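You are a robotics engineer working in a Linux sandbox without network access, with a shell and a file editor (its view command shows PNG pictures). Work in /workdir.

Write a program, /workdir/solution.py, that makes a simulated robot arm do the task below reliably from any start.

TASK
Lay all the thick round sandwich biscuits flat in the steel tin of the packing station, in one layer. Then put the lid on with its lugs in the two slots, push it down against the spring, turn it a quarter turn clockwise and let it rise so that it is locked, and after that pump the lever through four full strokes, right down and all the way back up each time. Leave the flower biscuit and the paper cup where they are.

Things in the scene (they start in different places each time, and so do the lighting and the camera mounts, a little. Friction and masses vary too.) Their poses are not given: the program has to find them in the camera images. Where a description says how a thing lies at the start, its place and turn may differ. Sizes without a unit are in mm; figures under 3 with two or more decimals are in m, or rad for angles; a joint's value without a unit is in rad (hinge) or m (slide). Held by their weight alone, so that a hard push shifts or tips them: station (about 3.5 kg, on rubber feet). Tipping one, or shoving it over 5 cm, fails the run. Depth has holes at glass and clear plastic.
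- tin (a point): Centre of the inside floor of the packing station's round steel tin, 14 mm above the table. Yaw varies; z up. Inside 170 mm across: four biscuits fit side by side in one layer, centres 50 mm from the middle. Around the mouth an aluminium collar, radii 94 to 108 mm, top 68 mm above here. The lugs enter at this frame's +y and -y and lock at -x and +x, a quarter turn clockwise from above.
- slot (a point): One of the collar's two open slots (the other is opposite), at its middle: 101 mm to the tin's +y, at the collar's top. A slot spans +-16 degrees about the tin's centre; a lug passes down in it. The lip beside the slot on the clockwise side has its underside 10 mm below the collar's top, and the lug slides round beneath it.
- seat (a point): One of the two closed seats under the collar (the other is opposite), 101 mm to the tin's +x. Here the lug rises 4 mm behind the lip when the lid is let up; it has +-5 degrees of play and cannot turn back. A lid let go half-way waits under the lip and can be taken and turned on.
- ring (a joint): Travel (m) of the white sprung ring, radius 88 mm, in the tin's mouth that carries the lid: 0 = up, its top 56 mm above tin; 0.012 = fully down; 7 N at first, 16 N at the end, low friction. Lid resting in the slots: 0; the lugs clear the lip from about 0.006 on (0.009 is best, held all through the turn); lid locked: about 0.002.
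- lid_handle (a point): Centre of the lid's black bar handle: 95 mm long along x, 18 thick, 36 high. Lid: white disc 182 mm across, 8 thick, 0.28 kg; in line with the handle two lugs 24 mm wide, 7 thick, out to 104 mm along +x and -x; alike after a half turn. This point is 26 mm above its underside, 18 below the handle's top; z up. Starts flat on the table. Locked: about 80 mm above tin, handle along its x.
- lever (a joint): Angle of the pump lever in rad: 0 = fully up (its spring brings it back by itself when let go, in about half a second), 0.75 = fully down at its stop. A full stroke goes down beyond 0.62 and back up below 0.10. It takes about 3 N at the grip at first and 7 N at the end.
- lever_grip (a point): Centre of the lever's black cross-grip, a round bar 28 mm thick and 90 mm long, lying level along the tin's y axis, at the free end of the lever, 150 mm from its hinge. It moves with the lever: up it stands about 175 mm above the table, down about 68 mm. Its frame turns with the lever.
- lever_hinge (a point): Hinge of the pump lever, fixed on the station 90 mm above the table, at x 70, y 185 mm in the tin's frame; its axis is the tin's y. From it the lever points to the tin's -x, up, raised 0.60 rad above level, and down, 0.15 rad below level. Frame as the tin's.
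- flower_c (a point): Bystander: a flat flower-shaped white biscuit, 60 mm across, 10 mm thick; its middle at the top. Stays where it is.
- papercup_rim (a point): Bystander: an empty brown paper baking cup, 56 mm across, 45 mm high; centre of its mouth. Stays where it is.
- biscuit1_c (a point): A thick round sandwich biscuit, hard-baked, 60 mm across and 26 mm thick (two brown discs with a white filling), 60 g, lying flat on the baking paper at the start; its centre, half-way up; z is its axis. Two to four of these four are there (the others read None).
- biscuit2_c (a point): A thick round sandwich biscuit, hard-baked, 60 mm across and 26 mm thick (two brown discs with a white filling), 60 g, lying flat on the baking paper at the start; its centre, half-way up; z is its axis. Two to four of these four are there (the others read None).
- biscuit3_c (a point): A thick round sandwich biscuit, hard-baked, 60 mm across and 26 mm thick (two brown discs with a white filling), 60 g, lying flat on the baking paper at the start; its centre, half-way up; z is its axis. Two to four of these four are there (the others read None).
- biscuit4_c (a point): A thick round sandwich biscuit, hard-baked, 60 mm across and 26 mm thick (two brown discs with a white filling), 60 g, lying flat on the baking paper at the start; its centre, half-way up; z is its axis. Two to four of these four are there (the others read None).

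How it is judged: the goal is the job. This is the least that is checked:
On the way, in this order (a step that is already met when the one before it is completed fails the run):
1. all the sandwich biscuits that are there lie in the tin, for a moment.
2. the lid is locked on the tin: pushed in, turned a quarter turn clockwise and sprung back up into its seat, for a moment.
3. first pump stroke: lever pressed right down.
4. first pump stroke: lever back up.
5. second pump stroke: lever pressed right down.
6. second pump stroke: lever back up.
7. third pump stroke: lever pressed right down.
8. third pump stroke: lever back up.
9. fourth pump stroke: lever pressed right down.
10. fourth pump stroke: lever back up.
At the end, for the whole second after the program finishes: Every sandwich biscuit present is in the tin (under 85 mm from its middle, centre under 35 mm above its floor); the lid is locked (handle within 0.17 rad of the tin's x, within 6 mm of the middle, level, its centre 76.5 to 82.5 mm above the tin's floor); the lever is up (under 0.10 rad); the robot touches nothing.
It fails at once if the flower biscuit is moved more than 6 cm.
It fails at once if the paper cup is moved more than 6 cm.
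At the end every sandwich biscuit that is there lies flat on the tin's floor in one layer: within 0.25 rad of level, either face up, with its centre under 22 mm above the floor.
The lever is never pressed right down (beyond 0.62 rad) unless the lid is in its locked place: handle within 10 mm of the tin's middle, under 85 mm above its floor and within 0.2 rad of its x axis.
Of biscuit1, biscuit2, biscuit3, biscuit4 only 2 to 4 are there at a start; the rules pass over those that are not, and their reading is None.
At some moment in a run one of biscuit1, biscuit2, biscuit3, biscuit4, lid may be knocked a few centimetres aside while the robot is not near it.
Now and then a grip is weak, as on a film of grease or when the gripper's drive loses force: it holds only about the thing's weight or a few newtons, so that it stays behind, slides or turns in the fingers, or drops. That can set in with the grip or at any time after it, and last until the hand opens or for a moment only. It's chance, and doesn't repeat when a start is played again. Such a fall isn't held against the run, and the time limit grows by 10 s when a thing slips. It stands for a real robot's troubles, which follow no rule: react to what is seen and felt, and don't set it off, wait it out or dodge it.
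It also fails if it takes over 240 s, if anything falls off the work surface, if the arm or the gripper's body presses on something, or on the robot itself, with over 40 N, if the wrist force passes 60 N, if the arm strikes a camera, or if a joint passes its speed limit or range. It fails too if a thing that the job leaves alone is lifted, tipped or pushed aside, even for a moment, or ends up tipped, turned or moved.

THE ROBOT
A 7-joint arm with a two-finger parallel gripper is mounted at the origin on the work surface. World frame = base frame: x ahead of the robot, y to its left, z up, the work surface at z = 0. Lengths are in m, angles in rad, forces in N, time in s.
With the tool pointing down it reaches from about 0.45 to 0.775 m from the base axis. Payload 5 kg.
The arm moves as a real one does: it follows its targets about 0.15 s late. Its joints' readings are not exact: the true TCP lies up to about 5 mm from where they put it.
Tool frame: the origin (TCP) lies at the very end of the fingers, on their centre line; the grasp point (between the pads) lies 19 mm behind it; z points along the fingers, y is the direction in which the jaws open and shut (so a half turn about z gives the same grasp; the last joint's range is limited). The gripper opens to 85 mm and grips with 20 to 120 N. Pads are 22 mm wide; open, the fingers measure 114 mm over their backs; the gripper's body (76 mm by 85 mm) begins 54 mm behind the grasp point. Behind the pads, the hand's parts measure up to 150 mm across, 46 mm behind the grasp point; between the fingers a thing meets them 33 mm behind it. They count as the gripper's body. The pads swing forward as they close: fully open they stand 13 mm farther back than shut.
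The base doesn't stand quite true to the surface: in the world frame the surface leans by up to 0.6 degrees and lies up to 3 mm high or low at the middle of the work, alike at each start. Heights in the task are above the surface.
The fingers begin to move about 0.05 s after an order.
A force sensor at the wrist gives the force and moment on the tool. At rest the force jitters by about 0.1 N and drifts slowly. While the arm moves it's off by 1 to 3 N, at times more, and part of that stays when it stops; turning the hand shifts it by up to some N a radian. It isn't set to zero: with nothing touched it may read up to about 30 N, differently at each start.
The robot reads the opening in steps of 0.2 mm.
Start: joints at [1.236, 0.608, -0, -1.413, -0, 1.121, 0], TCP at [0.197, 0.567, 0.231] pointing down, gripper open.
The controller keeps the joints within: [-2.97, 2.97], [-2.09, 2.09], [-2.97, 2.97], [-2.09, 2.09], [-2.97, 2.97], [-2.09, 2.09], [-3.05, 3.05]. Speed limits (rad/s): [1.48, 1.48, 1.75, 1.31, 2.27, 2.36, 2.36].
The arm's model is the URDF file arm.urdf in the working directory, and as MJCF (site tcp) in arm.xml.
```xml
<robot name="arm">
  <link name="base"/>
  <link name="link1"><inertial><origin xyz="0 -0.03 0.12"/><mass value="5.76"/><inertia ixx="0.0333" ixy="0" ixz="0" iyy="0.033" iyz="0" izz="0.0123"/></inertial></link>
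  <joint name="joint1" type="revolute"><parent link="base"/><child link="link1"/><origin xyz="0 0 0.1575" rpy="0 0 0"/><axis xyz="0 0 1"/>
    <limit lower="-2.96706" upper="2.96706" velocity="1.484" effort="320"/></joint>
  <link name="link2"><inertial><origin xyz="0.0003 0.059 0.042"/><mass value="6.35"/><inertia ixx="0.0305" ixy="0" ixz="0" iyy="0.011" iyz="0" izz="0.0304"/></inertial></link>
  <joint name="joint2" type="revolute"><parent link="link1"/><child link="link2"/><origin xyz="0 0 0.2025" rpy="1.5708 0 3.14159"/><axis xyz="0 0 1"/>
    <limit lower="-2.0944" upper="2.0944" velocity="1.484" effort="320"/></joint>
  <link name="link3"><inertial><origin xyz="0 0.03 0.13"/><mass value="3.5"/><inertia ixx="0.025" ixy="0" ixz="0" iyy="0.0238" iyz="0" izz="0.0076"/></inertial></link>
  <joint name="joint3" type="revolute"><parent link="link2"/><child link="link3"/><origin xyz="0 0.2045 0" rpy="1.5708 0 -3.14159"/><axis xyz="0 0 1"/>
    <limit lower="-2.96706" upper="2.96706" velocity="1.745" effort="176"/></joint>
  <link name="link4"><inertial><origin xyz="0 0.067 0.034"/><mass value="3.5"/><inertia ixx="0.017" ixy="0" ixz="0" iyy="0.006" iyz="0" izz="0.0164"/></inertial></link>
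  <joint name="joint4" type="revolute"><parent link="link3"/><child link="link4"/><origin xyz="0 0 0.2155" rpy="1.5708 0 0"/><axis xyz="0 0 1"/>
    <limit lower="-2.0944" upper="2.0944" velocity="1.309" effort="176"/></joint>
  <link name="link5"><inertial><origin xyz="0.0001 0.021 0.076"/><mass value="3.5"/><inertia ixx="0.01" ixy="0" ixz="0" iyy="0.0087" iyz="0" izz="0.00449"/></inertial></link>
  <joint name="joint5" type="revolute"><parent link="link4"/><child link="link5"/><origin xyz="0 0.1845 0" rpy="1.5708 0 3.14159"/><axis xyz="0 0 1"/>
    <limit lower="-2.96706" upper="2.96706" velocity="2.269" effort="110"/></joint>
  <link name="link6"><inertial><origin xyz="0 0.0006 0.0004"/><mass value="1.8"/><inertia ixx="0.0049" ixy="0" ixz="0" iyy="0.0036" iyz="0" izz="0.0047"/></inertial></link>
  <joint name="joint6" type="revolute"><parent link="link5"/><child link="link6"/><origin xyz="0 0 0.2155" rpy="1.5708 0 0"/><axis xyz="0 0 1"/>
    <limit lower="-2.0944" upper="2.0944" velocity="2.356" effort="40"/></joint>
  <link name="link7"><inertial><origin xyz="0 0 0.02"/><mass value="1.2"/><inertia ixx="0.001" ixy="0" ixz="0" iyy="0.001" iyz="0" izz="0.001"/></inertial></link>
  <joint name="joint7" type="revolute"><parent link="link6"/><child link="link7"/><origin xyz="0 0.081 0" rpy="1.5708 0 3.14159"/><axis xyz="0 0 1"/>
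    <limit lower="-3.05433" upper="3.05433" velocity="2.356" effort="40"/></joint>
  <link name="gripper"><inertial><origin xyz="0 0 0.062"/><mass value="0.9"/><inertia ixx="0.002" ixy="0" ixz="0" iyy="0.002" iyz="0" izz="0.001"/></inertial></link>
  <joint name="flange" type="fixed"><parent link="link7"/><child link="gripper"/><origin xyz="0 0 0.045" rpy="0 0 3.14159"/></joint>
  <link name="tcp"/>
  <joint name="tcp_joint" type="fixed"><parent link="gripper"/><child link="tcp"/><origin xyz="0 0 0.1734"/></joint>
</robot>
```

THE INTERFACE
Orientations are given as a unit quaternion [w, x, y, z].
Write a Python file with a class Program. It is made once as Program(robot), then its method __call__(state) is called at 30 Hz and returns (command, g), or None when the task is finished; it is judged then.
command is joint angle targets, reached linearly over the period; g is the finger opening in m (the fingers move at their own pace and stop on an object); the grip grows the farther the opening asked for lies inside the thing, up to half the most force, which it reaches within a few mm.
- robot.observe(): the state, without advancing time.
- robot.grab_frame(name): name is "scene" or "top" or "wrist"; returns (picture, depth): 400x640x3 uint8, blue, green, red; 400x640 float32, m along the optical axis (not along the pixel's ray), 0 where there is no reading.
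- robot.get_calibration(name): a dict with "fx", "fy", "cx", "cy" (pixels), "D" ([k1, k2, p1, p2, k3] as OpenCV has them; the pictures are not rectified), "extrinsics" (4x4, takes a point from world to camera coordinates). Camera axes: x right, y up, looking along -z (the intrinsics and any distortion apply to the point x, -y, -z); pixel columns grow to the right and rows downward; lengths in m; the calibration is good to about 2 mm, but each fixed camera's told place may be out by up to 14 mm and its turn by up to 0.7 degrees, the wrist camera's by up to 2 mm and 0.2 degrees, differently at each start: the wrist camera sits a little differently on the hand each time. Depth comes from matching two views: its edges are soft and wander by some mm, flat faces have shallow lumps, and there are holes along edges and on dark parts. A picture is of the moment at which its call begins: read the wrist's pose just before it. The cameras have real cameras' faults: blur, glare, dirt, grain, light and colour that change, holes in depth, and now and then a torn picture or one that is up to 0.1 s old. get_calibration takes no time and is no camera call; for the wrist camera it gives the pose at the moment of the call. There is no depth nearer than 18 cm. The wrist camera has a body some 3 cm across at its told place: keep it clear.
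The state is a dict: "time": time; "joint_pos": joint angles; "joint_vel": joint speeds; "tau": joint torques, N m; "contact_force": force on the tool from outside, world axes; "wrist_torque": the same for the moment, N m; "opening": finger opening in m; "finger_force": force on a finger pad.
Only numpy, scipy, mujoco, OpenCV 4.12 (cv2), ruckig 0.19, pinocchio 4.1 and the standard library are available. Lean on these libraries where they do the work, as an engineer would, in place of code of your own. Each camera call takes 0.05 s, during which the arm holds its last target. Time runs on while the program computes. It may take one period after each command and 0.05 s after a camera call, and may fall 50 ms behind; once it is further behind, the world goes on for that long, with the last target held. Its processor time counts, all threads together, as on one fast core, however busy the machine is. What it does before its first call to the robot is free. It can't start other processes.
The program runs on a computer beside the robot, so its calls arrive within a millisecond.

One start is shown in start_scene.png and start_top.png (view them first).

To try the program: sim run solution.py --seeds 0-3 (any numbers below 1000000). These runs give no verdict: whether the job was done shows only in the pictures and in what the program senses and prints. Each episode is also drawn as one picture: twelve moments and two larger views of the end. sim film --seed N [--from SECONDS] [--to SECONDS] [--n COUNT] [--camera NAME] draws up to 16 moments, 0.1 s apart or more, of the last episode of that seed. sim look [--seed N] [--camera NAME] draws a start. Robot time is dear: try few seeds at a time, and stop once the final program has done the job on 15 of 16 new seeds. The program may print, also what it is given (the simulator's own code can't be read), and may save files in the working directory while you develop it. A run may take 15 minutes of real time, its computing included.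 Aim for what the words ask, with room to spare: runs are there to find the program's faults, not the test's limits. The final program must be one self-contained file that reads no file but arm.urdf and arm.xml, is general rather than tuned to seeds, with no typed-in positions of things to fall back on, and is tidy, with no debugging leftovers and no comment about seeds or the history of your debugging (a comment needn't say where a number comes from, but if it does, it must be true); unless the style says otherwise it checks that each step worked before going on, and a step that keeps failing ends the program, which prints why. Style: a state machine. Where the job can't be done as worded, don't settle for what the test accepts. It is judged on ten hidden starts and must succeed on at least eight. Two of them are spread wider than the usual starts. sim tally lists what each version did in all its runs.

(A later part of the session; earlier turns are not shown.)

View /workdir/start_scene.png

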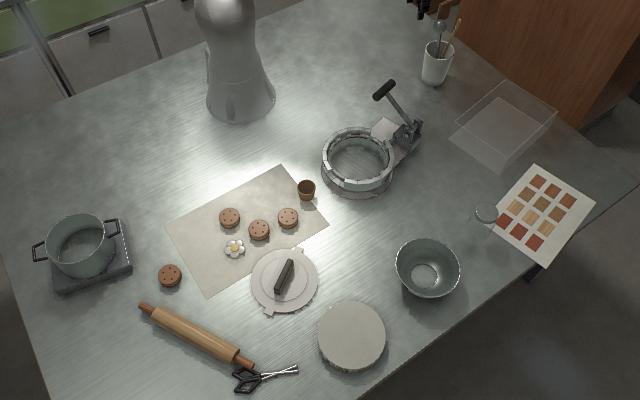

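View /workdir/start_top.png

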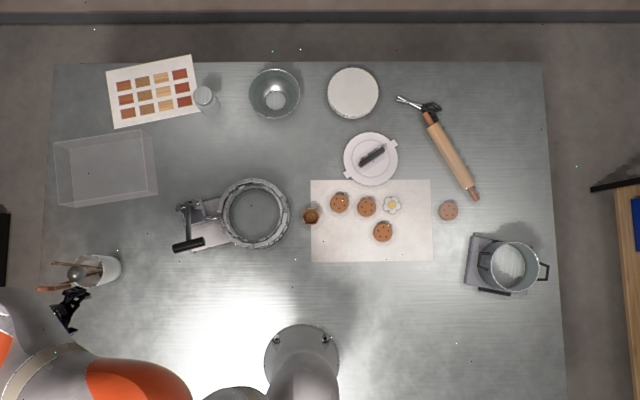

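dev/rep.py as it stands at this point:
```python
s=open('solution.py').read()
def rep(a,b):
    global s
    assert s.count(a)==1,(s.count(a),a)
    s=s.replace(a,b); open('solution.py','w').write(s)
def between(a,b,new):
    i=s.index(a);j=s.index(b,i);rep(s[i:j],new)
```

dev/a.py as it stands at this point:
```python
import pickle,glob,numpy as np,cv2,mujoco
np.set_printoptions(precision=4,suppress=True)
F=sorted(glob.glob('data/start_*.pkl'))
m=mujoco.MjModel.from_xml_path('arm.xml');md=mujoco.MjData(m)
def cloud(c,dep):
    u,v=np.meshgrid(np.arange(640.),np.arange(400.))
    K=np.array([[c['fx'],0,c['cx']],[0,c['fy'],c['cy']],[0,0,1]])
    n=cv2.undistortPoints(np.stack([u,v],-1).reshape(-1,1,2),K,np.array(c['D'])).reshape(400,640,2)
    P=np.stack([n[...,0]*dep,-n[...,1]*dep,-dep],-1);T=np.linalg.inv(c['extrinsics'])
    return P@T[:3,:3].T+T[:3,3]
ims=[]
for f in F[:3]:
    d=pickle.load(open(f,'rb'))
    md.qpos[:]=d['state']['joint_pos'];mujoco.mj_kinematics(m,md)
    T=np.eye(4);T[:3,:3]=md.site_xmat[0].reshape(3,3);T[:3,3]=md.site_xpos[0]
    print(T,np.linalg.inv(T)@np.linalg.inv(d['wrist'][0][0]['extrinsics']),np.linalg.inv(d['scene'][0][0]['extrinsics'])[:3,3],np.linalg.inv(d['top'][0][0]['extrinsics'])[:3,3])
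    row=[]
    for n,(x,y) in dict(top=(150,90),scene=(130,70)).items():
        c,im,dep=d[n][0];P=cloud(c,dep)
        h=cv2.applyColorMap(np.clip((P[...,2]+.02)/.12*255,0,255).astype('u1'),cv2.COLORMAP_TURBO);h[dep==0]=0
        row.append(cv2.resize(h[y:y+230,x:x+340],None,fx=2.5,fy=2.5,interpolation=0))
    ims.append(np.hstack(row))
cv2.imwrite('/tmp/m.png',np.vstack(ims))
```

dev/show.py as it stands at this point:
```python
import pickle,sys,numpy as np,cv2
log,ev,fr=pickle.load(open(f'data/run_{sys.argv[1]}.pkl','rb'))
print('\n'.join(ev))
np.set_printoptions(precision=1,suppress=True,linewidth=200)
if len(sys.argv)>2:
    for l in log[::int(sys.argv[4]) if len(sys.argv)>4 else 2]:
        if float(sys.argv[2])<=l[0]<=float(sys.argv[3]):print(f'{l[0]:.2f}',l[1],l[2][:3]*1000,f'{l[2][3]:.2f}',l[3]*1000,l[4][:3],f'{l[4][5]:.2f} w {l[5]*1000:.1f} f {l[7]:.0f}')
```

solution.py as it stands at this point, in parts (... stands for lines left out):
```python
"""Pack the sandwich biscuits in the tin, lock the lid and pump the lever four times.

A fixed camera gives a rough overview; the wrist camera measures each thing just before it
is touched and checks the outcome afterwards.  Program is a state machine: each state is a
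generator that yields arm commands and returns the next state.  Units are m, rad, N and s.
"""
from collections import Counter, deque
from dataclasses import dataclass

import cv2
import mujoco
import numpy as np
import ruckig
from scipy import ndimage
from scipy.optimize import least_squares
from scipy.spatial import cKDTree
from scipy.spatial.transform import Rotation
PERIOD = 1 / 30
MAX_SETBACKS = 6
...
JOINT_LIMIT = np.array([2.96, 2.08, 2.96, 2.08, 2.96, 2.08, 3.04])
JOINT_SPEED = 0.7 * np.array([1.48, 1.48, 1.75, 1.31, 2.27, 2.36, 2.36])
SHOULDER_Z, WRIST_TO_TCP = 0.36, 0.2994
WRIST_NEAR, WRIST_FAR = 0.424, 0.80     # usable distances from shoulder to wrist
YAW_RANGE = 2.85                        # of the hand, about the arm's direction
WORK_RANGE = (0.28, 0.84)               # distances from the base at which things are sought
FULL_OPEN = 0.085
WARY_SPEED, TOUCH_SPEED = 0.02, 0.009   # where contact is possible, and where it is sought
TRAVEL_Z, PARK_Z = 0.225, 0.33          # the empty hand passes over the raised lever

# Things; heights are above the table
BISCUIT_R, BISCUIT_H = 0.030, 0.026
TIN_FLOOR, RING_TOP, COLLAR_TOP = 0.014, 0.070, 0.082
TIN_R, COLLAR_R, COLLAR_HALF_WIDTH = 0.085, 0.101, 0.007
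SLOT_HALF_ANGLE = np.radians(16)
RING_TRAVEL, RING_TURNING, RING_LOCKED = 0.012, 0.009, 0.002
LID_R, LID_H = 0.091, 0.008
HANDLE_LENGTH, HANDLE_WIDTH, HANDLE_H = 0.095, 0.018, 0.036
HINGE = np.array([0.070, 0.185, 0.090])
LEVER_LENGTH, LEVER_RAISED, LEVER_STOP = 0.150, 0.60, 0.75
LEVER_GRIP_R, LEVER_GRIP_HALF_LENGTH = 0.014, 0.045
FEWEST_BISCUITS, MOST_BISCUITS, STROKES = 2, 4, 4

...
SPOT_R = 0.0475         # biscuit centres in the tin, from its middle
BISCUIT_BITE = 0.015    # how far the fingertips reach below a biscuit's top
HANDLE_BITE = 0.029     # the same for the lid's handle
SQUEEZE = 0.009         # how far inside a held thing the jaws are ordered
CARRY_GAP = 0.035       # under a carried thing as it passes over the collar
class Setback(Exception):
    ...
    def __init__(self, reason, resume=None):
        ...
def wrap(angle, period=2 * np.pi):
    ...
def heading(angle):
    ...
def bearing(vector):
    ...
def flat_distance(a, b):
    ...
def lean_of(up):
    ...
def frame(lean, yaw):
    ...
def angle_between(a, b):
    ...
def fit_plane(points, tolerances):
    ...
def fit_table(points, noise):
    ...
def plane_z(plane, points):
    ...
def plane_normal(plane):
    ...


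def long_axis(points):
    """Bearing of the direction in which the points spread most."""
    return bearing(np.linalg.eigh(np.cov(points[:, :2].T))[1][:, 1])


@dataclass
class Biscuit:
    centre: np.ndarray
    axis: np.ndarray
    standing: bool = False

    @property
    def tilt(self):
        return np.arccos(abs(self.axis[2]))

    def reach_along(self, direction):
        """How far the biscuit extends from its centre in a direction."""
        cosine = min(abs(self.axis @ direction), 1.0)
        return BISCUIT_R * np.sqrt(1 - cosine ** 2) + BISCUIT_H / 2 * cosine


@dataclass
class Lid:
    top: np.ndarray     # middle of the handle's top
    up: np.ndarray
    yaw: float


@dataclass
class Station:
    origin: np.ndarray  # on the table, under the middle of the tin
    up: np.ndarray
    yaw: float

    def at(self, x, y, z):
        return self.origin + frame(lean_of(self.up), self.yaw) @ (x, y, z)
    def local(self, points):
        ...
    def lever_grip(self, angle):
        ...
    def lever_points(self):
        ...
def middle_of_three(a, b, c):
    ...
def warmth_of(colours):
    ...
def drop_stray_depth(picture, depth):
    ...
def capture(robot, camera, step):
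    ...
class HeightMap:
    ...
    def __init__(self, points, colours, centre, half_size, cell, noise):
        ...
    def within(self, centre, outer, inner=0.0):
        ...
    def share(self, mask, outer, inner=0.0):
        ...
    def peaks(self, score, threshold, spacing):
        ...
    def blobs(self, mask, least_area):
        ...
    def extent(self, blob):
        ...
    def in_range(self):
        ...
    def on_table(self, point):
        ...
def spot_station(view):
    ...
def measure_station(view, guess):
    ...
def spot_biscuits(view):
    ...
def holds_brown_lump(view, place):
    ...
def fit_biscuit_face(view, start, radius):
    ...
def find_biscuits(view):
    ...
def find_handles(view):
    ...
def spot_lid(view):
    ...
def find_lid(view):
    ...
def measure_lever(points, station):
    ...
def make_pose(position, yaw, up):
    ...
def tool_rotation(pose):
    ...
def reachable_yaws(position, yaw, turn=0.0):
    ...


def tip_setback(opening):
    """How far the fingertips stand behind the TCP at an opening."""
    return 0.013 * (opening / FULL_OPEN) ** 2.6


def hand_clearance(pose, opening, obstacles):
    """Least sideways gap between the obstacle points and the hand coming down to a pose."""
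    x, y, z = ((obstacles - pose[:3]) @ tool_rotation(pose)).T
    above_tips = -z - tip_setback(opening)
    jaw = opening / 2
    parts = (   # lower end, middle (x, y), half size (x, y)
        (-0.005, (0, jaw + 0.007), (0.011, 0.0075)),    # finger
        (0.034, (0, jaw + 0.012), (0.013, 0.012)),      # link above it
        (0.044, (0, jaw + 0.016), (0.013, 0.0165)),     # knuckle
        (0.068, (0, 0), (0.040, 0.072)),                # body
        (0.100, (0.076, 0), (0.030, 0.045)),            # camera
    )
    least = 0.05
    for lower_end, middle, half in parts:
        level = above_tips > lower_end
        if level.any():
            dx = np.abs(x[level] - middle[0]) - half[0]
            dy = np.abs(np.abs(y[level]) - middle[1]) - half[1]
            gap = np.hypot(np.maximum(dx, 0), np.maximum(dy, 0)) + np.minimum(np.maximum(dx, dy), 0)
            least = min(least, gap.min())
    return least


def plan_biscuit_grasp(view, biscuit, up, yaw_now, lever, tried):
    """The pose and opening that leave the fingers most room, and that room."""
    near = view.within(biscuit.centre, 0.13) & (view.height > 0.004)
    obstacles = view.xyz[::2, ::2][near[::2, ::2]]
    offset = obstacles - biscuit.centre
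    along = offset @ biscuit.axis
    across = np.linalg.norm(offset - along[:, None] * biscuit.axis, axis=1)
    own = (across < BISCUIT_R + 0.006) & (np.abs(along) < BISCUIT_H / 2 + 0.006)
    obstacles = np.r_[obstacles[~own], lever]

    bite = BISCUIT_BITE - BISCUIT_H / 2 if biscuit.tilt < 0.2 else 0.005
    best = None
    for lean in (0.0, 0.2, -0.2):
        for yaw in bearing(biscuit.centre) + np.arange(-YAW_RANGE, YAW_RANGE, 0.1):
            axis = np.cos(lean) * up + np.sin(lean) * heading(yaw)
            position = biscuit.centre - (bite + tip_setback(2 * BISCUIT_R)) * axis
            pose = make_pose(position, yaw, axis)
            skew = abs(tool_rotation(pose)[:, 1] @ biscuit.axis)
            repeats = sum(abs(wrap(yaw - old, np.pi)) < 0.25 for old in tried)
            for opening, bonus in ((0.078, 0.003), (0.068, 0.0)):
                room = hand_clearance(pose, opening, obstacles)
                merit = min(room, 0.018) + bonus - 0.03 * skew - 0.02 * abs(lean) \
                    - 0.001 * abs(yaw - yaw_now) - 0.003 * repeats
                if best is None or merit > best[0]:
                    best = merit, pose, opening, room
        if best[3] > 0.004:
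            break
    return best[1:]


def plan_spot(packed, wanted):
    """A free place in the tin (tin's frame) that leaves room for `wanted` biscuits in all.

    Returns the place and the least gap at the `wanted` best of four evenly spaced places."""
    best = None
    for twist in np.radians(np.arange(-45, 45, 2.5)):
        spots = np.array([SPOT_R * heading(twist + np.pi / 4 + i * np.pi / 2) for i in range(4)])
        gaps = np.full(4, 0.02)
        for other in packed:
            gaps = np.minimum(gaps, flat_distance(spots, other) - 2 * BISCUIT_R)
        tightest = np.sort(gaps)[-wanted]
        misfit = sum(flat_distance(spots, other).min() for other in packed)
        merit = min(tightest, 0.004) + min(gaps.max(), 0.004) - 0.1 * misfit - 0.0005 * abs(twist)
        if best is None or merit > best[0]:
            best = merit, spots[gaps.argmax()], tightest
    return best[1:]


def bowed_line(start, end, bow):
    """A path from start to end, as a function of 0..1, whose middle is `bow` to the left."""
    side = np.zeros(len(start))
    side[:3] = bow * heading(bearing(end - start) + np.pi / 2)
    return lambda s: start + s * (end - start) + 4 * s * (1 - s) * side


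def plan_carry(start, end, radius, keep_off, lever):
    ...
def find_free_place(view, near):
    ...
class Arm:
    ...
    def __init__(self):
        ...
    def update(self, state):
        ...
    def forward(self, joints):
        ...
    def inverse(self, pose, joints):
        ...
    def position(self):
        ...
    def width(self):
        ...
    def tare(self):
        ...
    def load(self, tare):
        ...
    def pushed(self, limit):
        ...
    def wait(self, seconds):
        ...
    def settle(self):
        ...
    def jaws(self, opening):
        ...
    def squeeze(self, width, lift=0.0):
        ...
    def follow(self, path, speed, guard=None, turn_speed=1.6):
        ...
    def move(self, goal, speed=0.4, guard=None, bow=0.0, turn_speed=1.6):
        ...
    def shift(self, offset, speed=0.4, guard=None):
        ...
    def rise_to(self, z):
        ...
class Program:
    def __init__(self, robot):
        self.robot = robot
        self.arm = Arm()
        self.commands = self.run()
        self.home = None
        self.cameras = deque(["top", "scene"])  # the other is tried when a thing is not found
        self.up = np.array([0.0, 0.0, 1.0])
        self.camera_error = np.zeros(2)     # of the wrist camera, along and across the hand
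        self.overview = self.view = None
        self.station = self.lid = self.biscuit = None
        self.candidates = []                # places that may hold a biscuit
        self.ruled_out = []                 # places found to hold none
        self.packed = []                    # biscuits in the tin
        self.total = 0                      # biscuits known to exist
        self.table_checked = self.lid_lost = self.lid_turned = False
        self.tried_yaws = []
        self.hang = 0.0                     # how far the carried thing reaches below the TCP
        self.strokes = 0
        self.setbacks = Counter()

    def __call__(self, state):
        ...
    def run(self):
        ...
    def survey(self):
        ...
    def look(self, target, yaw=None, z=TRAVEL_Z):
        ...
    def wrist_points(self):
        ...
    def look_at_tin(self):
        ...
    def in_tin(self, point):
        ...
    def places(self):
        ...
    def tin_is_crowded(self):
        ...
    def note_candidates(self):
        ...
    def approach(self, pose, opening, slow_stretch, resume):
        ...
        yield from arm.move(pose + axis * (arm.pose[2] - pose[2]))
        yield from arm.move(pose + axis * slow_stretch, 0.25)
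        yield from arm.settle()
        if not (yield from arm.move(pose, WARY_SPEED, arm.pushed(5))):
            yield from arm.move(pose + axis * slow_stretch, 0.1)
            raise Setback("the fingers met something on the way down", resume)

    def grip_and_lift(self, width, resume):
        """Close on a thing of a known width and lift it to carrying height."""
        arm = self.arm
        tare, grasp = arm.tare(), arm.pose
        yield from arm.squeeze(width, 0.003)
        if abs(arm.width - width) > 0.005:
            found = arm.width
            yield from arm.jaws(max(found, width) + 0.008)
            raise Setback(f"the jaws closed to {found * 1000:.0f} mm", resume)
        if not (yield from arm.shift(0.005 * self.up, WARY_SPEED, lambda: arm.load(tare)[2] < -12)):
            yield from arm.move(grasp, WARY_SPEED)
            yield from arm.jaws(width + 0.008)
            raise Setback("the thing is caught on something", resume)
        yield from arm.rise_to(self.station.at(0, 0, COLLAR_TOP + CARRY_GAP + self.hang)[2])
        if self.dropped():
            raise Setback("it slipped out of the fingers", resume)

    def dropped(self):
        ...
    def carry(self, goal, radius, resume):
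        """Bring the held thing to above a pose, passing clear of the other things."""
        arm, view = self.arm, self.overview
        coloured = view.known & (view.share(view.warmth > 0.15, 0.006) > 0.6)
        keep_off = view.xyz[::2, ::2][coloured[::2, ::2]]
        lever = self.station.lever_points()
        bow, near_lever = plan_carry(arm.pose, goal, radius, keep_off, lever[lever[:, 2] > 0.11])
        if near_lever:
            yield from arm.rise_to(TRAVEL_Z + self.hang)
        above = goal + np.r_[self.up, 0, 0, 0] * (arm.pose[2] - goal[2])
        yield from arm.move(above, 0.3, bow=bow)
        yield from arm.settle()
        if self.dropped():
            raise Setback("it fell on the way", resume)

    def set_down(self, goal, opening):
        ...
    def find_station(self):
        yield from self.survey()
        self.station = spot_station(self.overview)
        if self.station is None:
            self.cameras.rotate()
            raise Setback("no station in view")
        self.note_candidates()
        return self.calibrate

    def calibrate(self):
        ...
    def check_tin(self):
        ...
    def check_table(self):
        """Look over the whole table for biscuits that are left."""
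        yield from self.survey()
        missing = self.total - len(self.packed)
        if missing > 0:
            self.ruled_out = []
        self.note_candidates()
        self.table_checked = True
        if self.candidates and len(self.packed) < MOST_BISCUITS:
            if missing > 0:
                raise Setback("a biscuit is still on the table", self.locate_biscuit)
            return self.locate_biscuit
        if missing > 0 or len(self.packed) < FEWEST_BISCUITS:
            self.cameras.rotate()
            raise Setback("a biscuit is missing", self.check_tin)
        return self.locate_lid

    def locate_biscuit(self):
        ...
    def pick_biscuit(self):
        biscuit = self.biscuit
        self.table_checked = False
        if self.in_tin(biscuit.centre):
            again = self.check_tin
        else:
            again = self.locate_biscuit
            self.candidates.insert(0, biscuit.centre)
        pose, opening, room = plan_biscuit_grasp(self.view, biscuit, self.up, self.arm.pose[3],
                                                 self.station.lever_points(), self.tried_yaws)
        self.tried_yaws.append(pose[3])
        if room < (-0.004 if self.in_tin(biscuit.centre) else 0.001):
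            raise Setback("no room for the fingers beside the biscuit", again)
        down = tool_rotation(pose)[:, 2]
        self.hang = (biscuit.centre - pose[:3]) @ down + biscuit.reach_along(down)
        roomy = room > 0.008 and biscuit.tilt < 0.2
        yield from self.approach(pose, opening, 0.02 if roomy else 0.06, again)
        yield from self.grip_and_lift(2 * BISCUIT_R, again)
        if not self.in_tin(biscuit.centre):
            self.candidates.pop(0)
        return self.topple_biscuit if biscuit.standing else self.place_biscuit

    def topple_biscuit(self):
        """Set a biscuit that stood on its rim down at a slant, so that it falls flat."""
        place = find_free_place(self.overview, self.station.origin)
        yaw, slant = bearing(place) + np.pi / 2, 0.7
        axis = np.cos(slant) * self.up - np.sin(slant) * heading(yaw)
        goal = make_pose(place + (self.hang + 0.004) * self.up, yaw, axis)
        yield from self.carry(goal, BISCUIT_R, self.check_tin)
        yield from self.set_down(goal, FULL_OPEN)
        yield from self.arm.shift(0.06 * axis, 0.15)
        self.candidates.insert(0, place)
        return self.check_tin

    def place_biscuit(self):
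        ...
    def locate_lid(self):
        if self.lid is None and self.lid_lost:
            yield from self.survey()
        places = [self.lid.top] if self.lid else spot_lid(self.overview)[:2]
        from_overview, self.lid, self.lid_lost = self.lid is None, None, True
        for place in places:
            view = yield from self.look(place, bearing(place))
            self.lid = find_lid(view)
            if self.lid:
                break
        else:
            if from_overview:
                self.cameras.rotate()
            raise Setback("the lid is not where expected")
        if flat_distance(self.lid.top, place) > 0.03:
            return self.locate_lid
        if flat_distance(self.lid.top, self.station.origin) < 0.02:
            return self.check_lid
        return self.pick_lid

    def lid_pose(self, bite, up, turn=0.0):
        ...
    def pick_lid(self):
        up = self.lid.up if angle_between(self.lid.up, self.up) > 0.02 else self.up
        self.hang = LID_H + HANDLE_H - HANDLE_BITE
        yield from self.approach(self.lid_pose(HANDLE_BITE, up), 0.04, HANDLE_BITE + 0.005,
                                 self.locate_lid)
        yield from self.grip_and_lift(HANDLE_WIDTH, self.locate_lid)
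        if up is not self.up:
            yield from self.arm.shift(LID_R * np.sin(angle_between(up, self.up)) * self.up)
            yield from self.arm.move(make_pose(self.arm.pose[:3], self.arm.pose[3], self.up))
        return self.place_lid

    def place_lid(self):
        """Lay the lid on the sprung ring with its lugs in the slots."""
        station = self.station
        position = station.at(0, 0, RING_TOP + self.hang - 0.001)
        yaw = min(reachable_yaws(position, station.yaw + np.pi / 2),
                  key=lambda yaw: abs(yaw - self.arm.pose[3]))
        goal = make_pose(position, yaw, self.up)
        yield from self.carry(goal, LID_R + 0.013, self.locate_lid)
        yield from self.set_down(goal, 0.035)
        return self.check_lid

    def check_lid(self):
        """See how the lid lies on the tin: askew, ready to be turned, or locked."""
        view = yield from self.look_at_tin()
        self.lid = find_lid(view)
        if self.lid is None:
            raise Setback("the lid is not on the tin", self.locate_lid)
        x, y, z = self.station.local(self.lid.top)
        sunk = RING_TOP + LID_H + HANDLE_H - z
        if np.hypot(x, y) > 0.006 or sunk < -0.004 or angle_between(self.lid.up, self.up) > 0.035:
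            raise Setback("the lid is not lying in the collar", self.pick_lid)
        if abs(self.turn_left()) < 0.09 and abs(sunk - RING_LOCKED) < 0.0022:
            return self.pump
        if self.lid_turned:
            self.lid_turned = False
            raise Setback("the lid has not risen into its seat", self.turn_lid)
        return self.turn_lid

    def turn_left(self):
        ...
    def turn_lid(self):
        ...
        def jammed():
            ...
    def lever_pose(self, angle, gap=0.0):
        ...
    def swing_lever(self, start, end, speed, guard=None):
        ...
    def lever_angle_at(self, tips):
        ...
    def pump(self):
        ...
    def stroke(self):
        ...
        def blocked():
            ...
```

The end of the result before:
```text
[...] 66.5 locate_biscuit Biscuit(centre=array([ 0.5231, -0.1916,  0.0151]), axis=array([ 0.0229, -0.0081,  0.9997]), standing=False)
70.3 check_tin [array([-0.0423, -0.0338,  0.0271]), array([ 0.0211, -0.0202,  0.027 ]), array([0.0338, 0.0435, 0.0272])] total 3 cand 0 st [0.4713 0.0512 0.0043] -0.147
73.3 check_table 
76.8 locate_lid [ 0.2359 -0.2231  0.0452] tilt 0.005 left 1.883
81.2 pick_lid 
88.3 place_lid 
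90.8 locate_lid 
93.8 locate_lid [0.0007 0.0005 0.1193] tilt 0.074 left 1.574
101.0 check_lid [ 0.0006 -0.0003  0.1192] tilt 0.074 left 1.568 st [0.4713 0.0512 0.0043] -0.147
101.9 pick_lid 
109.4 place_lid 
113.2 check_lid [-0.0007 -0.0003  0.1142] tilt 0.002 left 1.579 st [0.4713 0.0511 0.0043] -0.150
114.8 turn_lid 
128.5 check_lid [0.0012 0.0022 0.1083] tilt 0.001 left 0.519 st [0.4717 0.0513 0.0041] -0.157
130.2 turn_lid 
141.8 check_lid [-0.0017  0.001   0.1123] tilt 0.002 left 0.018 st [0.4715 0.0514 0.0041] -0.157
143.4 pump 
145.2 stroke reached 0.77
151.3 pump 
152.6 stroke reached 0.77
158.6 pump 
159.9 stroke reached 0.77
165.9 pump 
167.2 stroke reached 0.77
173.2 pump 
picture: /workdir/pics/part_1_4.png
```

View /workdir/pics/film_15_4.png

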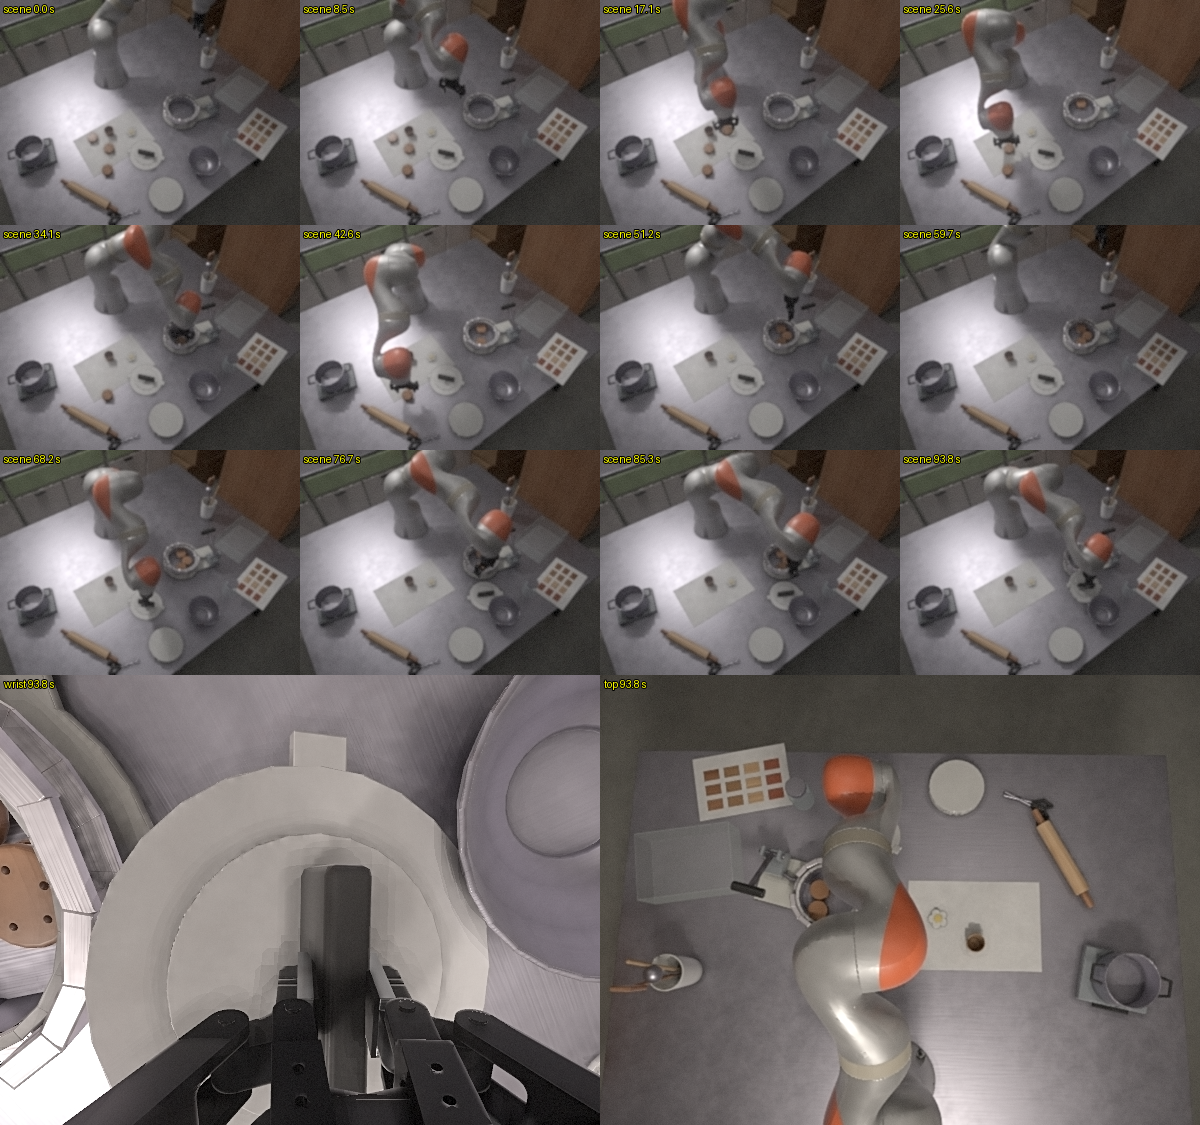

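```bash
cd /workdir; cat > dev/p6.py <<'E'
from rep import *
rep("LID_R, LID_H = 0.091, 0.008","LID_R, LID_H, LUG_REACH, LUG_WIDTH = 0.091, 0.008, 0.104, 0.024")
rep("LID_R + 0.013","LUG_REACH")
rep('''def hand_clearance(''','''def box_gap(x, y, half_x, half_y):
    """Distance of points from a rectangle about the origin; negative inside it."""
    dx, dy = np.abs(x) - half_x, np.abs(y) - half_y
    return np.hypot(np.maximum(dx, 0), np.maximum(dy, 0)) + np.minimum(np.maximum(dx, dy), 0)


def hand_clearance(''')
between("            dx = np.abs(x[level]","            least = min(","            gap = box_gap(x[level] - middle[0], np.abs(y[level]) - middle[1], *half)\n")
rep('''def bowed_line(''','''def plan_sidestep(view, lid):
    """The shift that draws the lid out from under something; None if it is free to rise."""
    axes = frame(lean_of(lid.up), lid.yaw)
    points = (view.xyz[view.within(lid.top, 0.16, 0.06)] - lid.top) @ axes + (0, 0, HANDLE_H)

    def gaps(points, shift=(0, 0)):
        x, y = (points[:, :2] - shift).T
        return np.minimum(np.hypot(x, y) - LID_R, box_gap(x, y, LUG_REACH, LUG_WIDTH / 2))

    high, beside = points[:, 2] > 0.018, gaps(points) > 0.004
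    if (high & ~beside).sum() < 5:
        return None
    walls = points[high | (beside & (points[:, 2] > -0.003))][::2]
    steps = np.arange(-0.045, 0.046, 0.003)
    shift = max(((x, y) for x in steps for y in steps),
                key=lambda s: min(np.percentile(gaps(walls, s), 0.3), 0.008) - 0.05 * np.hypot(*s))
    return axes[:, :2] @ shift


def bowed_line(''')
rep('''    def grip_and_lift(self, width, resume):
        """Close on a thing of a known width and lift it to carrying height."""''','''    def grip_and_lift(self, width, resume, sidestep=None):
        """Close on a thing of a known width and lift it, warily if it needs a sidestep."""''')
between("        if not (yield from arm.shift(0.005",'''            yield from arm.jaws(width + 0.008)''','''
        def caught():
            force = arm.load(tare)[:3]
            return force[2] < -12 or np.hypot(force[0], force[1]) > 15

        free = yield from arm.shift(0.004 * self.up, WARY_SPEED, caught)
        if free and sidestep is not None:
            yield from arm.shift(sidestep, WARY_SPEED, arm.pushed(6))
            free = yield from arm.shift(COLLAR_TOP * self.up, WARY_SPEED, caught)
        if not free:
            yield from arm.shift((grasp[2] - arm.pose[2]) * self.up, WARY_SPEED,
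                                 lambda: arm.load(tare)[2] > 5)
''')
rep("self.grip_and_lift(HANDLE_WIDTH, self.locate_lid)","self.grip_and_lift(HANDLE_WIDTH, self.locate_lid,\n                                      plan_sidestep(self.view, self.lid))")
# a lid that fell is first sought where it fell
rep('''        yield from arm.move(above, 0.3, bow=bow)
        yield from arm.settle()
        if self.dropped():
            raise Setback("it fell on the way", resume)
''','''        for command in chain(arm.move(above, 0.3, bow=bow), arm.settle()):
            if not self.dropped():
                self.last_held = arm.position
            yield command
        if self.dropped():
            raise Setback("it fell on the way", resume)
''')
rep("from dataclasses import dataclass\n","from dataclasses import dataclass\nfrom itertools import chain\n")
rep('''        tare, grasp = arm.tare(), arm.pose
''','''        tare, grasp = arm.tare(), arm.pose
        self.last_held = grasp[:3]
''')
between("        if self.lid is None and self.lid_lost","        if flat_distance(self.lid.top, self.station",'''        """Look where the lid was last seen or held, else where the overview suggests."""
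        place, self.last_held = self.last_held, None
        for place in spot_lid(self.overview)[:2] if place is None else [place]:
            view = yield from self.look(place, bearing(place))
            self.lid = find_lid(view)
            if self.lid:
                break
        else:
            if self.setbacks["locate_lid"]:
                self.cameras.rotate()
            yield from self.survey()
            raise Setback("the lid is not where expected")
        self.last_held = self.lid.top
        if flat_distance(self.lid.top, place) > 0.03:
            return self.locate_lid
''')
rep("self.table_checked = self.lid_lost = self.lid_turned","self.table_checked = self.lid_turned")
rep("        self.hang = 0.0 ","        self.last_held = None               # where the thing being worked on was last had\n        self.hang = 0.0 ")
rep('''        self.note_candidates()
        self.table_checked = True
''','''        self.note_candidates()
        self.table_checked, self.last_held = True, None
''')
rep('''            raise Setback("the lid is not on the tin"''','''            self.last_held = None
            yield from self.survey()
            raise Setback("the lid is not on the tin"''')
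import rep as R
R.s=R.s.replace("last_held","last_known").replace("where the thing being worked on was last had","where the thing in work was last seen or held");open('solution.py','w').write(R.s)
E
python dev/p6.py
mk(){ (cat solution.py dev/suffix.py dev/inject.py; echo "FAULTS=$2") > dev/$1.py; }
mk ia "[('place_biscuit',0,.105,8),('place_biscuit',2,.07,8),('place_lid',0,.17,10)]"
mk ib "[('place_biscuit',0,.175,8),('place_biscuit',2,.16,8),('place_biscuit',4,.06,8),('place_lid',0,.13,10)]"
(sim run dev/ia.py --seeds 4-4 > /tmp/a.txt & sim run dev/ib.py --seeds 8-8 >/tmp/b.txt; wait); cat /tmp/a.txt /tmp/b.txt
```

```text
seed 4: ran (25.98 s, 1.4 s of it while the program computed)
  peaks (forces smoothed over 0.04 s; joint_speed as a share of its limit): {'wrist_N': 2.5, 'joint_speed': 0.69}
  printed:
    inject ('place_biscuit', 0, 0.105, 8) 18.5
    19.3 s, place_biscuit: it fell on the way
    21.2 s, check_tin: a biscuit is not flat on the tin's floor
    21.2 s, pick_biscuit: no room for the fingers beside the biscuit
    21.9 s, check_tin: a biscuit is not flat on the tin's floor
    21.9 s, pick_biscuit: no room for the fingers beside the biscuit
    22.5 s, check_tin: a biscuit is not flat on the tin's floor
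    22.5 s, pick_biscuit: no room for the fingers beside the biscuit
    23.2 s, check_tin: a biscuit is not flat on the tin's floor
    23.2 s, pick_biscuit: no room for the fingers beside the biscuit
    23.8 s, check_tin: a biscuit is not flat on the tin's floor
    23.8 s, pick_biscuit: no room for the fingers beside the biscuit
    24.5 s, check_tin: a biscuit is not flat on the tin's floor
    Stopped: check_tin keeps failing (a biscuit is not flat on the tin's floor).
    tag 1178 lever [] [] camerr [-0.0002  0.0007] packed [] lid None None
seed 4 drawn, picture: /workdir/pics/film_17_4.png
1 run
seed 8: ran (201.41 s, 2.11 s of it while the program computed)
  peaks (forces smoothed over 0.04 s; joint_speed as a share of its limit): {'wrist_N': 33.73, 'joint_speed': 0.77}
  printed:
    inject ('place_biscuit', 0, 0.175, 8) 17.0
    18.3 s, place_biscuit: it fell on the way
    inject ('place_biscuit', 2, 0.16, 8) 46.4
    47.3 s, place_biscuit: it fell on the way
    inject ('place_biscuit', 4, 0.06, 8) 96.5
    96.9 s, place_biscuit: it fell on the way
    inject ('place_lid', 0, 0.13, 10) 134.2
    135.1 s, place_lid: it fell on the way
    Done: 4 biscuits packed, lid locked, 4 strokes.
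    tag 51 lever [-0.005, -0.005, -0.004, -0.004, -0.004] ['0.76', '0.76', '0.76', '0.76'] camerr [-0.0011  0.0009] packed [(47, 26), (46, 26), (54, 27), (48, 26)] lid [-0.0006  0.0007  0.1124] 0.003
seed 8 drawn, picture: /workdir/pics/film_18_8.png
1 run
```

```bash
cd /workdir; python dev/show.py 51; cat > dev/ld.py <<'E'
import sys,pickle,time;sys.path.insert(0,'.')
from solution import *
np.set_printoptions(precision=4,suppress=True,linewidth=200)
def load(tag):return pickle.load(open(f'data/run_{tag}.pkl','rb'))
class R:
    def __init__(s,f):s.f=f;s.im=cv2.imdecode(f[4][0],1);s.d=(f[4][1]/2e4).astype('f4')
    def get_calibration(s,n):return s.f[3]
    def grab_frame(s,n):return s.im,s.d
def view(f,log):
    if f[2]!='wrist':return HeightMap(*capture(R(f),f[2],.5),(.42,0),.62,.003,.005)
    p=min(log,key=lambda l:abs(l[0]-f[1]))[2]
    return HeightMap(*capture(R(f),'wrist',1),p[:3]+.018*heading(p[3]),.24,.0015,.002)
def pic(v):
    h=cv2.applyColorMap(np.clip((v.height+.01)/.13*255,0,255).astype('u1'),cv2.COLORMAP_TURBO);h[~v.known]=0
    return cv2.resize(h[::-1,::-1],(640,640),interpolation=0)
def both(f,v):return np.vstack([R(f).im,pic(v)])
E
cat > dev/t4.py <<'E'
from ld import *
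log,ev,fr=load(1178);f=fr[-1];v=view(f,log);print(find_biscuits(v),ev[1]);I=[both(f,v)]
log,ev,fr=load(51)
for f in fr:
    if f[0]=='locate_lid' and f[2]=='wrist':v=view(f,log);print(f[1],find_handles(v));g=both(f,v)
cv2.imwrite('/tmp/m.png',np.hstack(I+[g]))
E
python dev/t4.py
```

View /tmp/m.png

```text
0.0 find_station 
0.1 calibrate  st [0.4774 0.1502 0.0039] 0.185
6.8 check_tin [] total 0 cand 5 st [0.4776 0.1501 0.0039] 0.185
7.7 locate_biscuit Biscuit(centre=array([ 0.4957, -0.1503,  0.0141]), axis=array([ 0.0094, -0.0136,  0.9999]), standing=False)
9.8 pick_biscuit 
16.1 place_biscuit 
18.3 check_tin [] total 4 cand 4 st [0.4776 0.1503 0.0039] 0.175
20.2 locate_biscuit Biscuit(centre=array([ 0.4602, -0.2567,  0.0134]), axis=array([0.0113, 0.0009, 0.9999]), standing=False)
22.2 pick_biscuit 
28.1 place_biscuit 
34.8 check_tin [array([0.0332, 0.035 , 0.0271])] total 4 cand 3 st [0.4776 0.1503 0.0039] 0.182
36.8 locate_biscuit Biscuit(centre=array([ 0.3561, -0.2897,  0.0134]), axis=array([ 0.0192, -0.0043,  0.9998]), standing=False)
39.0 pick_biscuit 
44.9 place_biscuit 
47.3 check_tin [array([0.033 , 0.0341, 0.027 ])] total 4 cand 2 st [0.4773 0.1501 0.004 ] 0.185
49.2 locate_biscuit Biscuit(centre=array([ 0.5281, -0.0632,  0.0146]), axis=array([0.0083, 0.0101, 0.9999]), standing=False)
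51.8 pick_biscuit 
57.7 place_biscuit 
63.8 check_tin [array([0.033 , 0.0351, 0.0272]), array([-0.0331, -0.0329,  0.0269])] total 4 cand 2 st [0.4775 0.1502 0.0039] 0.178
65.6 locate_biscuit Biscuit(centre=array([ 0.4174, -0.0684,  0.0317]), axis=array([ 0.5566, -0.8308,  0.    ]), standing=True)
67.4 pick_biscuit 
75.6 topple_biscuit 
83.4 check_tin [array([-0.0339, -0.0329,  0.0268]), array([0.0331, 0.0345, 0.0271])] total 4 cand 3 st [0.4775 0.1503 0.0039] 0.182
87.0 locate_biscuit Biscuit(centre=array([ 0.6936, -0.0687,  0.014 ]), axis=array([ 0.0149, -0.0169,  0.9997]), standing=False)
89.1 pick_biscuit 
95.1 place_biscuit 
96.9 check_tin [array([0.0331, 0.0357, 0.027 ]), array([ 0.0503, -0.0214,  0.027 ]), array([-0.0332, -0.0324,  0.027 ])] total 4 cand 2 st [0.4776 0.1502 0.0039] 0.182
98.8 locate_biscuit Biscuit(centre=array([0.4161, 0.0207, 0.0157]), axis=array([0.0112, 0.0058, 0.9999]), standing=False)
100.5 pick_biscuit 
107.1 place_biscuit 
113.6 check_tin [array([-0.0357,  0.0316,  0.027 ]), array([-0.0333, -0.0325,  0.027 ]), array([ 0.0504, -0.0216,  0.0271]), array([0.0332, 0.0356, 0.027 ])] total 4 cand 1 st [0.4775 0.1501 0.0038] 0.185
115.4 check_table 
118.5 locate_lid [ 0.0771 -0.4703  0.0451] tilt 0.004 left 2.203
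125.9 pick_lid 
132.5 place_lid 
135.1 locate_lid [ 0.0125 -0.0764  0.1264] tilt 0.001 left 1.677
137.9 locate_lid [ 0.0122 -0.0772  0.1265] tilt 0.001 left 1.688
139.0 pick_lid 
145.7 place_lid 
150.1 check_lid [-0.0006  0.0005  0.1144] tilt 0.002 left 1.566 st [0.4775 0.1501 0.0038] 0.185
151.8 turn_lid 
167.4 check_lid [-0.0006  0.0007  0.1124] tilt 0.001 left 0.003 st [0.4776 0.1503 0.0039] 0.178
169.1 pump 
170.8 stroke reached 0.76
176.8 pump 
178.1 stroke reached 0.76
184.1 pump 
185.4 stroke reached 0.76
191.3 pump 
192.6 stroke reached 0.76
198.6 pump 
[Biscuit(centre=array([0.5734, 0.2261, 0.0456]), axis=array([-0.9503,  0.3114,  0.    ]), standing=True)] 0.1 calibrate  st [0.5255 0.2026 0.0025] -0.241
123.3 []
125.8667 [(np.float64(0.075572319920878), Lid(top=array([ 0.6397, -0.2972,  0.0437]), up=array([ 0.0064, -0.0117,  0.9999]), yaw=np.float64(2.394680685536695)))]
137.875 [(np.float64(0.18201577297302543), Lid(top=array([0.5036, 0.077 , 0.1294]), up=array([ 0.0087, -0.0076,  0.9999]), yaw=np.float64(1.866090023881649)))]
139.025 [(np.float64(0.10871988742804506), Lid(top=array([0.5038, 0.0757, 0.1295]), up=array([ 0.0089, -0.0095,  0.9999]), yaw=np.float64(1.8711234171527578))), (np.float64(2.451390268890108), Lid(top=array([0.4581, 0.2362, 0.0739]), up=array([-0.0033,  0.2547,  0.967 ]), yaw=np.float64(-2.9586319673453785))), (np.float64(4.731133424172305), Lid(top=array([0.5151, 0.3045, 0.0975]), up=array([0.0261, 0.7067, 0.7071]), yaw=np.float64(-2.8367475762249112)))]
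```

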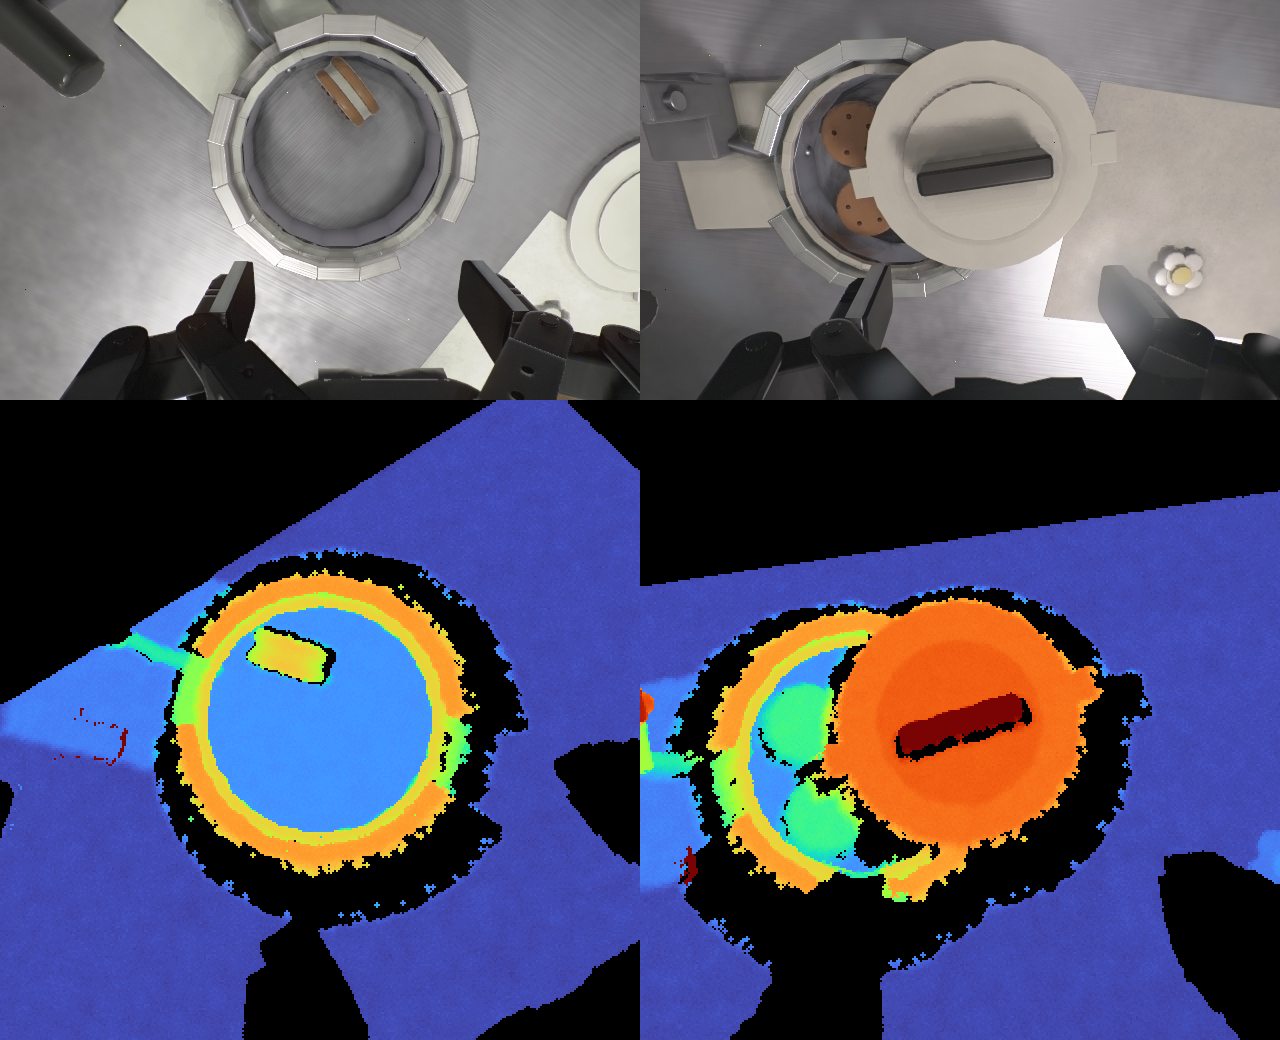

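```bash
cd /workdir; cat > dev/p7.py <<'E'
from rep import *
rep('''@dataclass
class Lid:''','''@dataclass
class Grasp:
    pose: np.ndarray
    width: float        # of the thing between the pads
    opening: float      # of the jaws on the way down
    room: float         # least gap between the hand and other things


@dataclass
class Lid:''')
rep('"""The pose and opening that leave the fingers most room, and that room."""','"""The plainest grasp that leaves the fingers room, else the one that leaves most."""')
between("    bite = BISCUIT_BITE - ","def plan_spot",'''    bite = BISCUIT_BITE - BISCUIT_H / 2 if biscuit.tilt < 0.2 else 0.005
    rim = 2 * BISCUIT_R
    styles = [(rim, bite, lean, 0.0) for lean in (0.0, 0.2, -0.2)]
    if biscuit.standing:
        styles += [(BISCUIT_H, -0.012, 0.0, aside) for aside in (0.0, 0.01, -0.01)]
        styles += [(rim, bite, lean, aside) for lean, aside in
                   ((0.0, 0.009), (0.0, -0.009), (0.2, 0.009), (-0.2, -0.009))]
    best, best_merit = None, -np.inf
    for width, past_centre, lean, aside in styles:
        for yaw in bearing(biscuit.centre) + np.arange(-YAW_RANGE, YAW_RANGE, 0.1):
            axis = np.cos(lean) * up + np.sin(lean) * heading(yaw)
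            position = biscuit.centre - (past_centre + tip_setback(width)) * axis
            pose = make_pose(position + aside * heading(yaw), yaw, axis)
            skew = abs(tool_rotation(pose)[:, 1 if width == rim else 0] @ biscuit.axis)
            if biscuit.standing and skew > 0.2:
                continue
            repeats = sum(abs(wrap(yaw - old, np.pi)) < 0.25 for old in tried)
            for slack, bonus in ((0.018, 0.003), (0.008, 0.0)):
                room = hand_clearance(pose, width + slack, obstacles)
                merit = min(room, 0.018) + bonus - 0.03 * skew - 0.02 * abs(lean) \\
                    - 0.001 * abs(yaw - yaw_now) - 0.003 * repeats
                if merit > best_merit:
                    best, best_merit = Grasp(pose, width, width + slack, room), merit
        if best.room > 0.004:
            break
    return best


''')
between("        pose, opening, room = plan_bis","        if not self.in_tin(biscuit.centre):\n            self.candidates.pop",'''        self.grasp = grasp = plan_biscuit_grasp(self.view, biscuit, self.up, self.arm.pose[3],
                                                self.station.lever_points(), self.tried_yaws)
        self.tried_yaws.append(grasp.pose[3])
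        if grasp.room < (-0.004 if self.in_tin(biscuit.centre) else 0.001):
            raise Setback("no room for the fingers beside the biscuit", again)
        down = tool_rotation(grasp.pose)[:, 2]
        self.hang = (biscuit.centre - grasp.pose[:3]) @ down + biscuit.reach_along(down)
        roomy = grasp.room > 0.008 and biscuit.tilt < 0.2
        yield from self.approach(grasp.pose, grasp.opening, 0.02 if roomy else 0.06, again)
        yield from self.grip_and_lift(grasp.width, again)
''')
between("        yaw, slant = ","        yield from self.arm.shift(0.06 * axis",'''        across, slant = bearing(place) + np.pi / 2, 0.7
        yaw = across if self.grasp.width > BISCUIT_H else bearing(place)
        axis = np.cos(slant) * self.up - np.sin(slant) * heading(across)
        height = self.hang * np.cos(slant) + BISCUIT_H / 2 * np.sin(slant)
        goal = make_pose(place + height * self.up, yaw, axis)
        yield from self.carry(goal, BISCUIT_R, self.check_tin)
        yield from self.set_down(goal, self.grasp.width + 0.022)
''')
rep("self.station = self.lid = self.biscuit = None","self.station = self.lid = self.biscuit = self.grasp = None")
E
python dev/p7.py; cat > dev/t4.py <<'E'
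from ld import *
log,ev,fr=load(1178);f=fr[-1];v=view(f,log);b=find_biscuits(v)[0];st=Station(np.array([0.5255,0.2026,0.0025]),plane_normal(v.table),-.241)
t=time.process_time();print(plan_biscuit_grasp(v,b,st.up,0,st.lever_points(),[]),time.process_time()-t)
E
python dev/t4.py
mk(){ (cat solution.py dev/suffix.py dev/inject.py; echo "FAULTS=$2") > dev/$1.py; }
mk ia "[('place_biscuit',0,.105,8),('place_biscuit',2,.12,8),('place_lid',0,.17,10)]"
mk ib "[('place_biscuit',2,.11,8),('place_biscuit',3,.13,8),('place_lid',0,.19,10)]"
(sim run dev/ia.py --seeds 4-4 > /tmp/a.txt & sim run dev/ib.py --seeds 0-0 >/tmp/b.txt; wait); cat /tmp/a.txt /tmp/b.txt
```

```text
Grasp(pose=array([ 0.5705,  0.2165,  0.057 , -1.8744,  0.0093,  0.0109]), width=0.026, opening=0.034, room=np.float64(0.00516940034570077)) 0.1245791650000001
seed 4: ran (202.09 s, 2.16 s of it while the program computed)
  peaks (forces smoothed over 0.04 s; joint_speed as a share of its limit): {'wrist_N': 31.48, 'joint_speed': 0.69}
  printed:
    inject ('place_biscuit', 0, 0.105, 8) 18.2
    19.0 s, place_biscuit: it fell on the way
    inject ('place_biscuit', 2, 0.12, 8) 48.9
    49.8 s, place_biscuit: it fell on the way
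    51.6 s, check_tin: a biscuit is not flat on the tin's floor
    inject ('place_lid', 0, 0.17, 10) 105.9
    107.0 s, place_lid: it fell on the way
    118.8 s, pick_lid: the thing is caught on something
    129.9 s, pick_lid: the thing is caught on something
    Done: 3 biscuits packed, lid locked, 4 strokes.
    tag 1178 lever [-0.005, -0.005, -0.004, -0.005, -0.005] ['0.75', '0.75', '0.75', '0.75'] camerr [-0.0003  0.0006] packed [(48, 27), (54, 26), (46, 27)] lid [-0.0023  0.0001  0.1122] 0.004
seed 4 drawn, picture: /workdir/pics/film_20_4.png
1 run
seed 0: ran (163.87 s, 1.72 s of it while the program computed)
  peaks (forces smoothed over 0.04 s; joint_speed as a share of its limit): {'wrist_N': 36.33, 'joint_speed': 0.69}
  printed:
    inject ('place_biscuit', 2, 0.11, 8) 50.7
    51.4 s, place_biscuit: it fell on the way
    53.2 s, check_tin: a biscuit is not flat on the tin's floor
    inject ('place_biscuit', 3, 0.13, 8) 61.6
    63.3 s, place_biscuit: it fell on the way
    inject ('place_lid', 0, 0.19, 10) 97.2
    98.4 s, place_lid: it fell on the way
    Done: 4 biscuits packed, lid locked, 4 strokes.
    tag 2457 lever [-0.008, -0.008, -0.008, -0.007, -0.008] ['0.76', '0.76', '0.76', '0.76'] camerr [-0.0016  0.0004] packed [(55, 27), (48, 27), (41, 27), (54, 26)] lid [-0.0019  0.0006  0.1124] 0.009
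seed 0 drawn, picture: /workdir/pics/film_19_0.png
1 run
```

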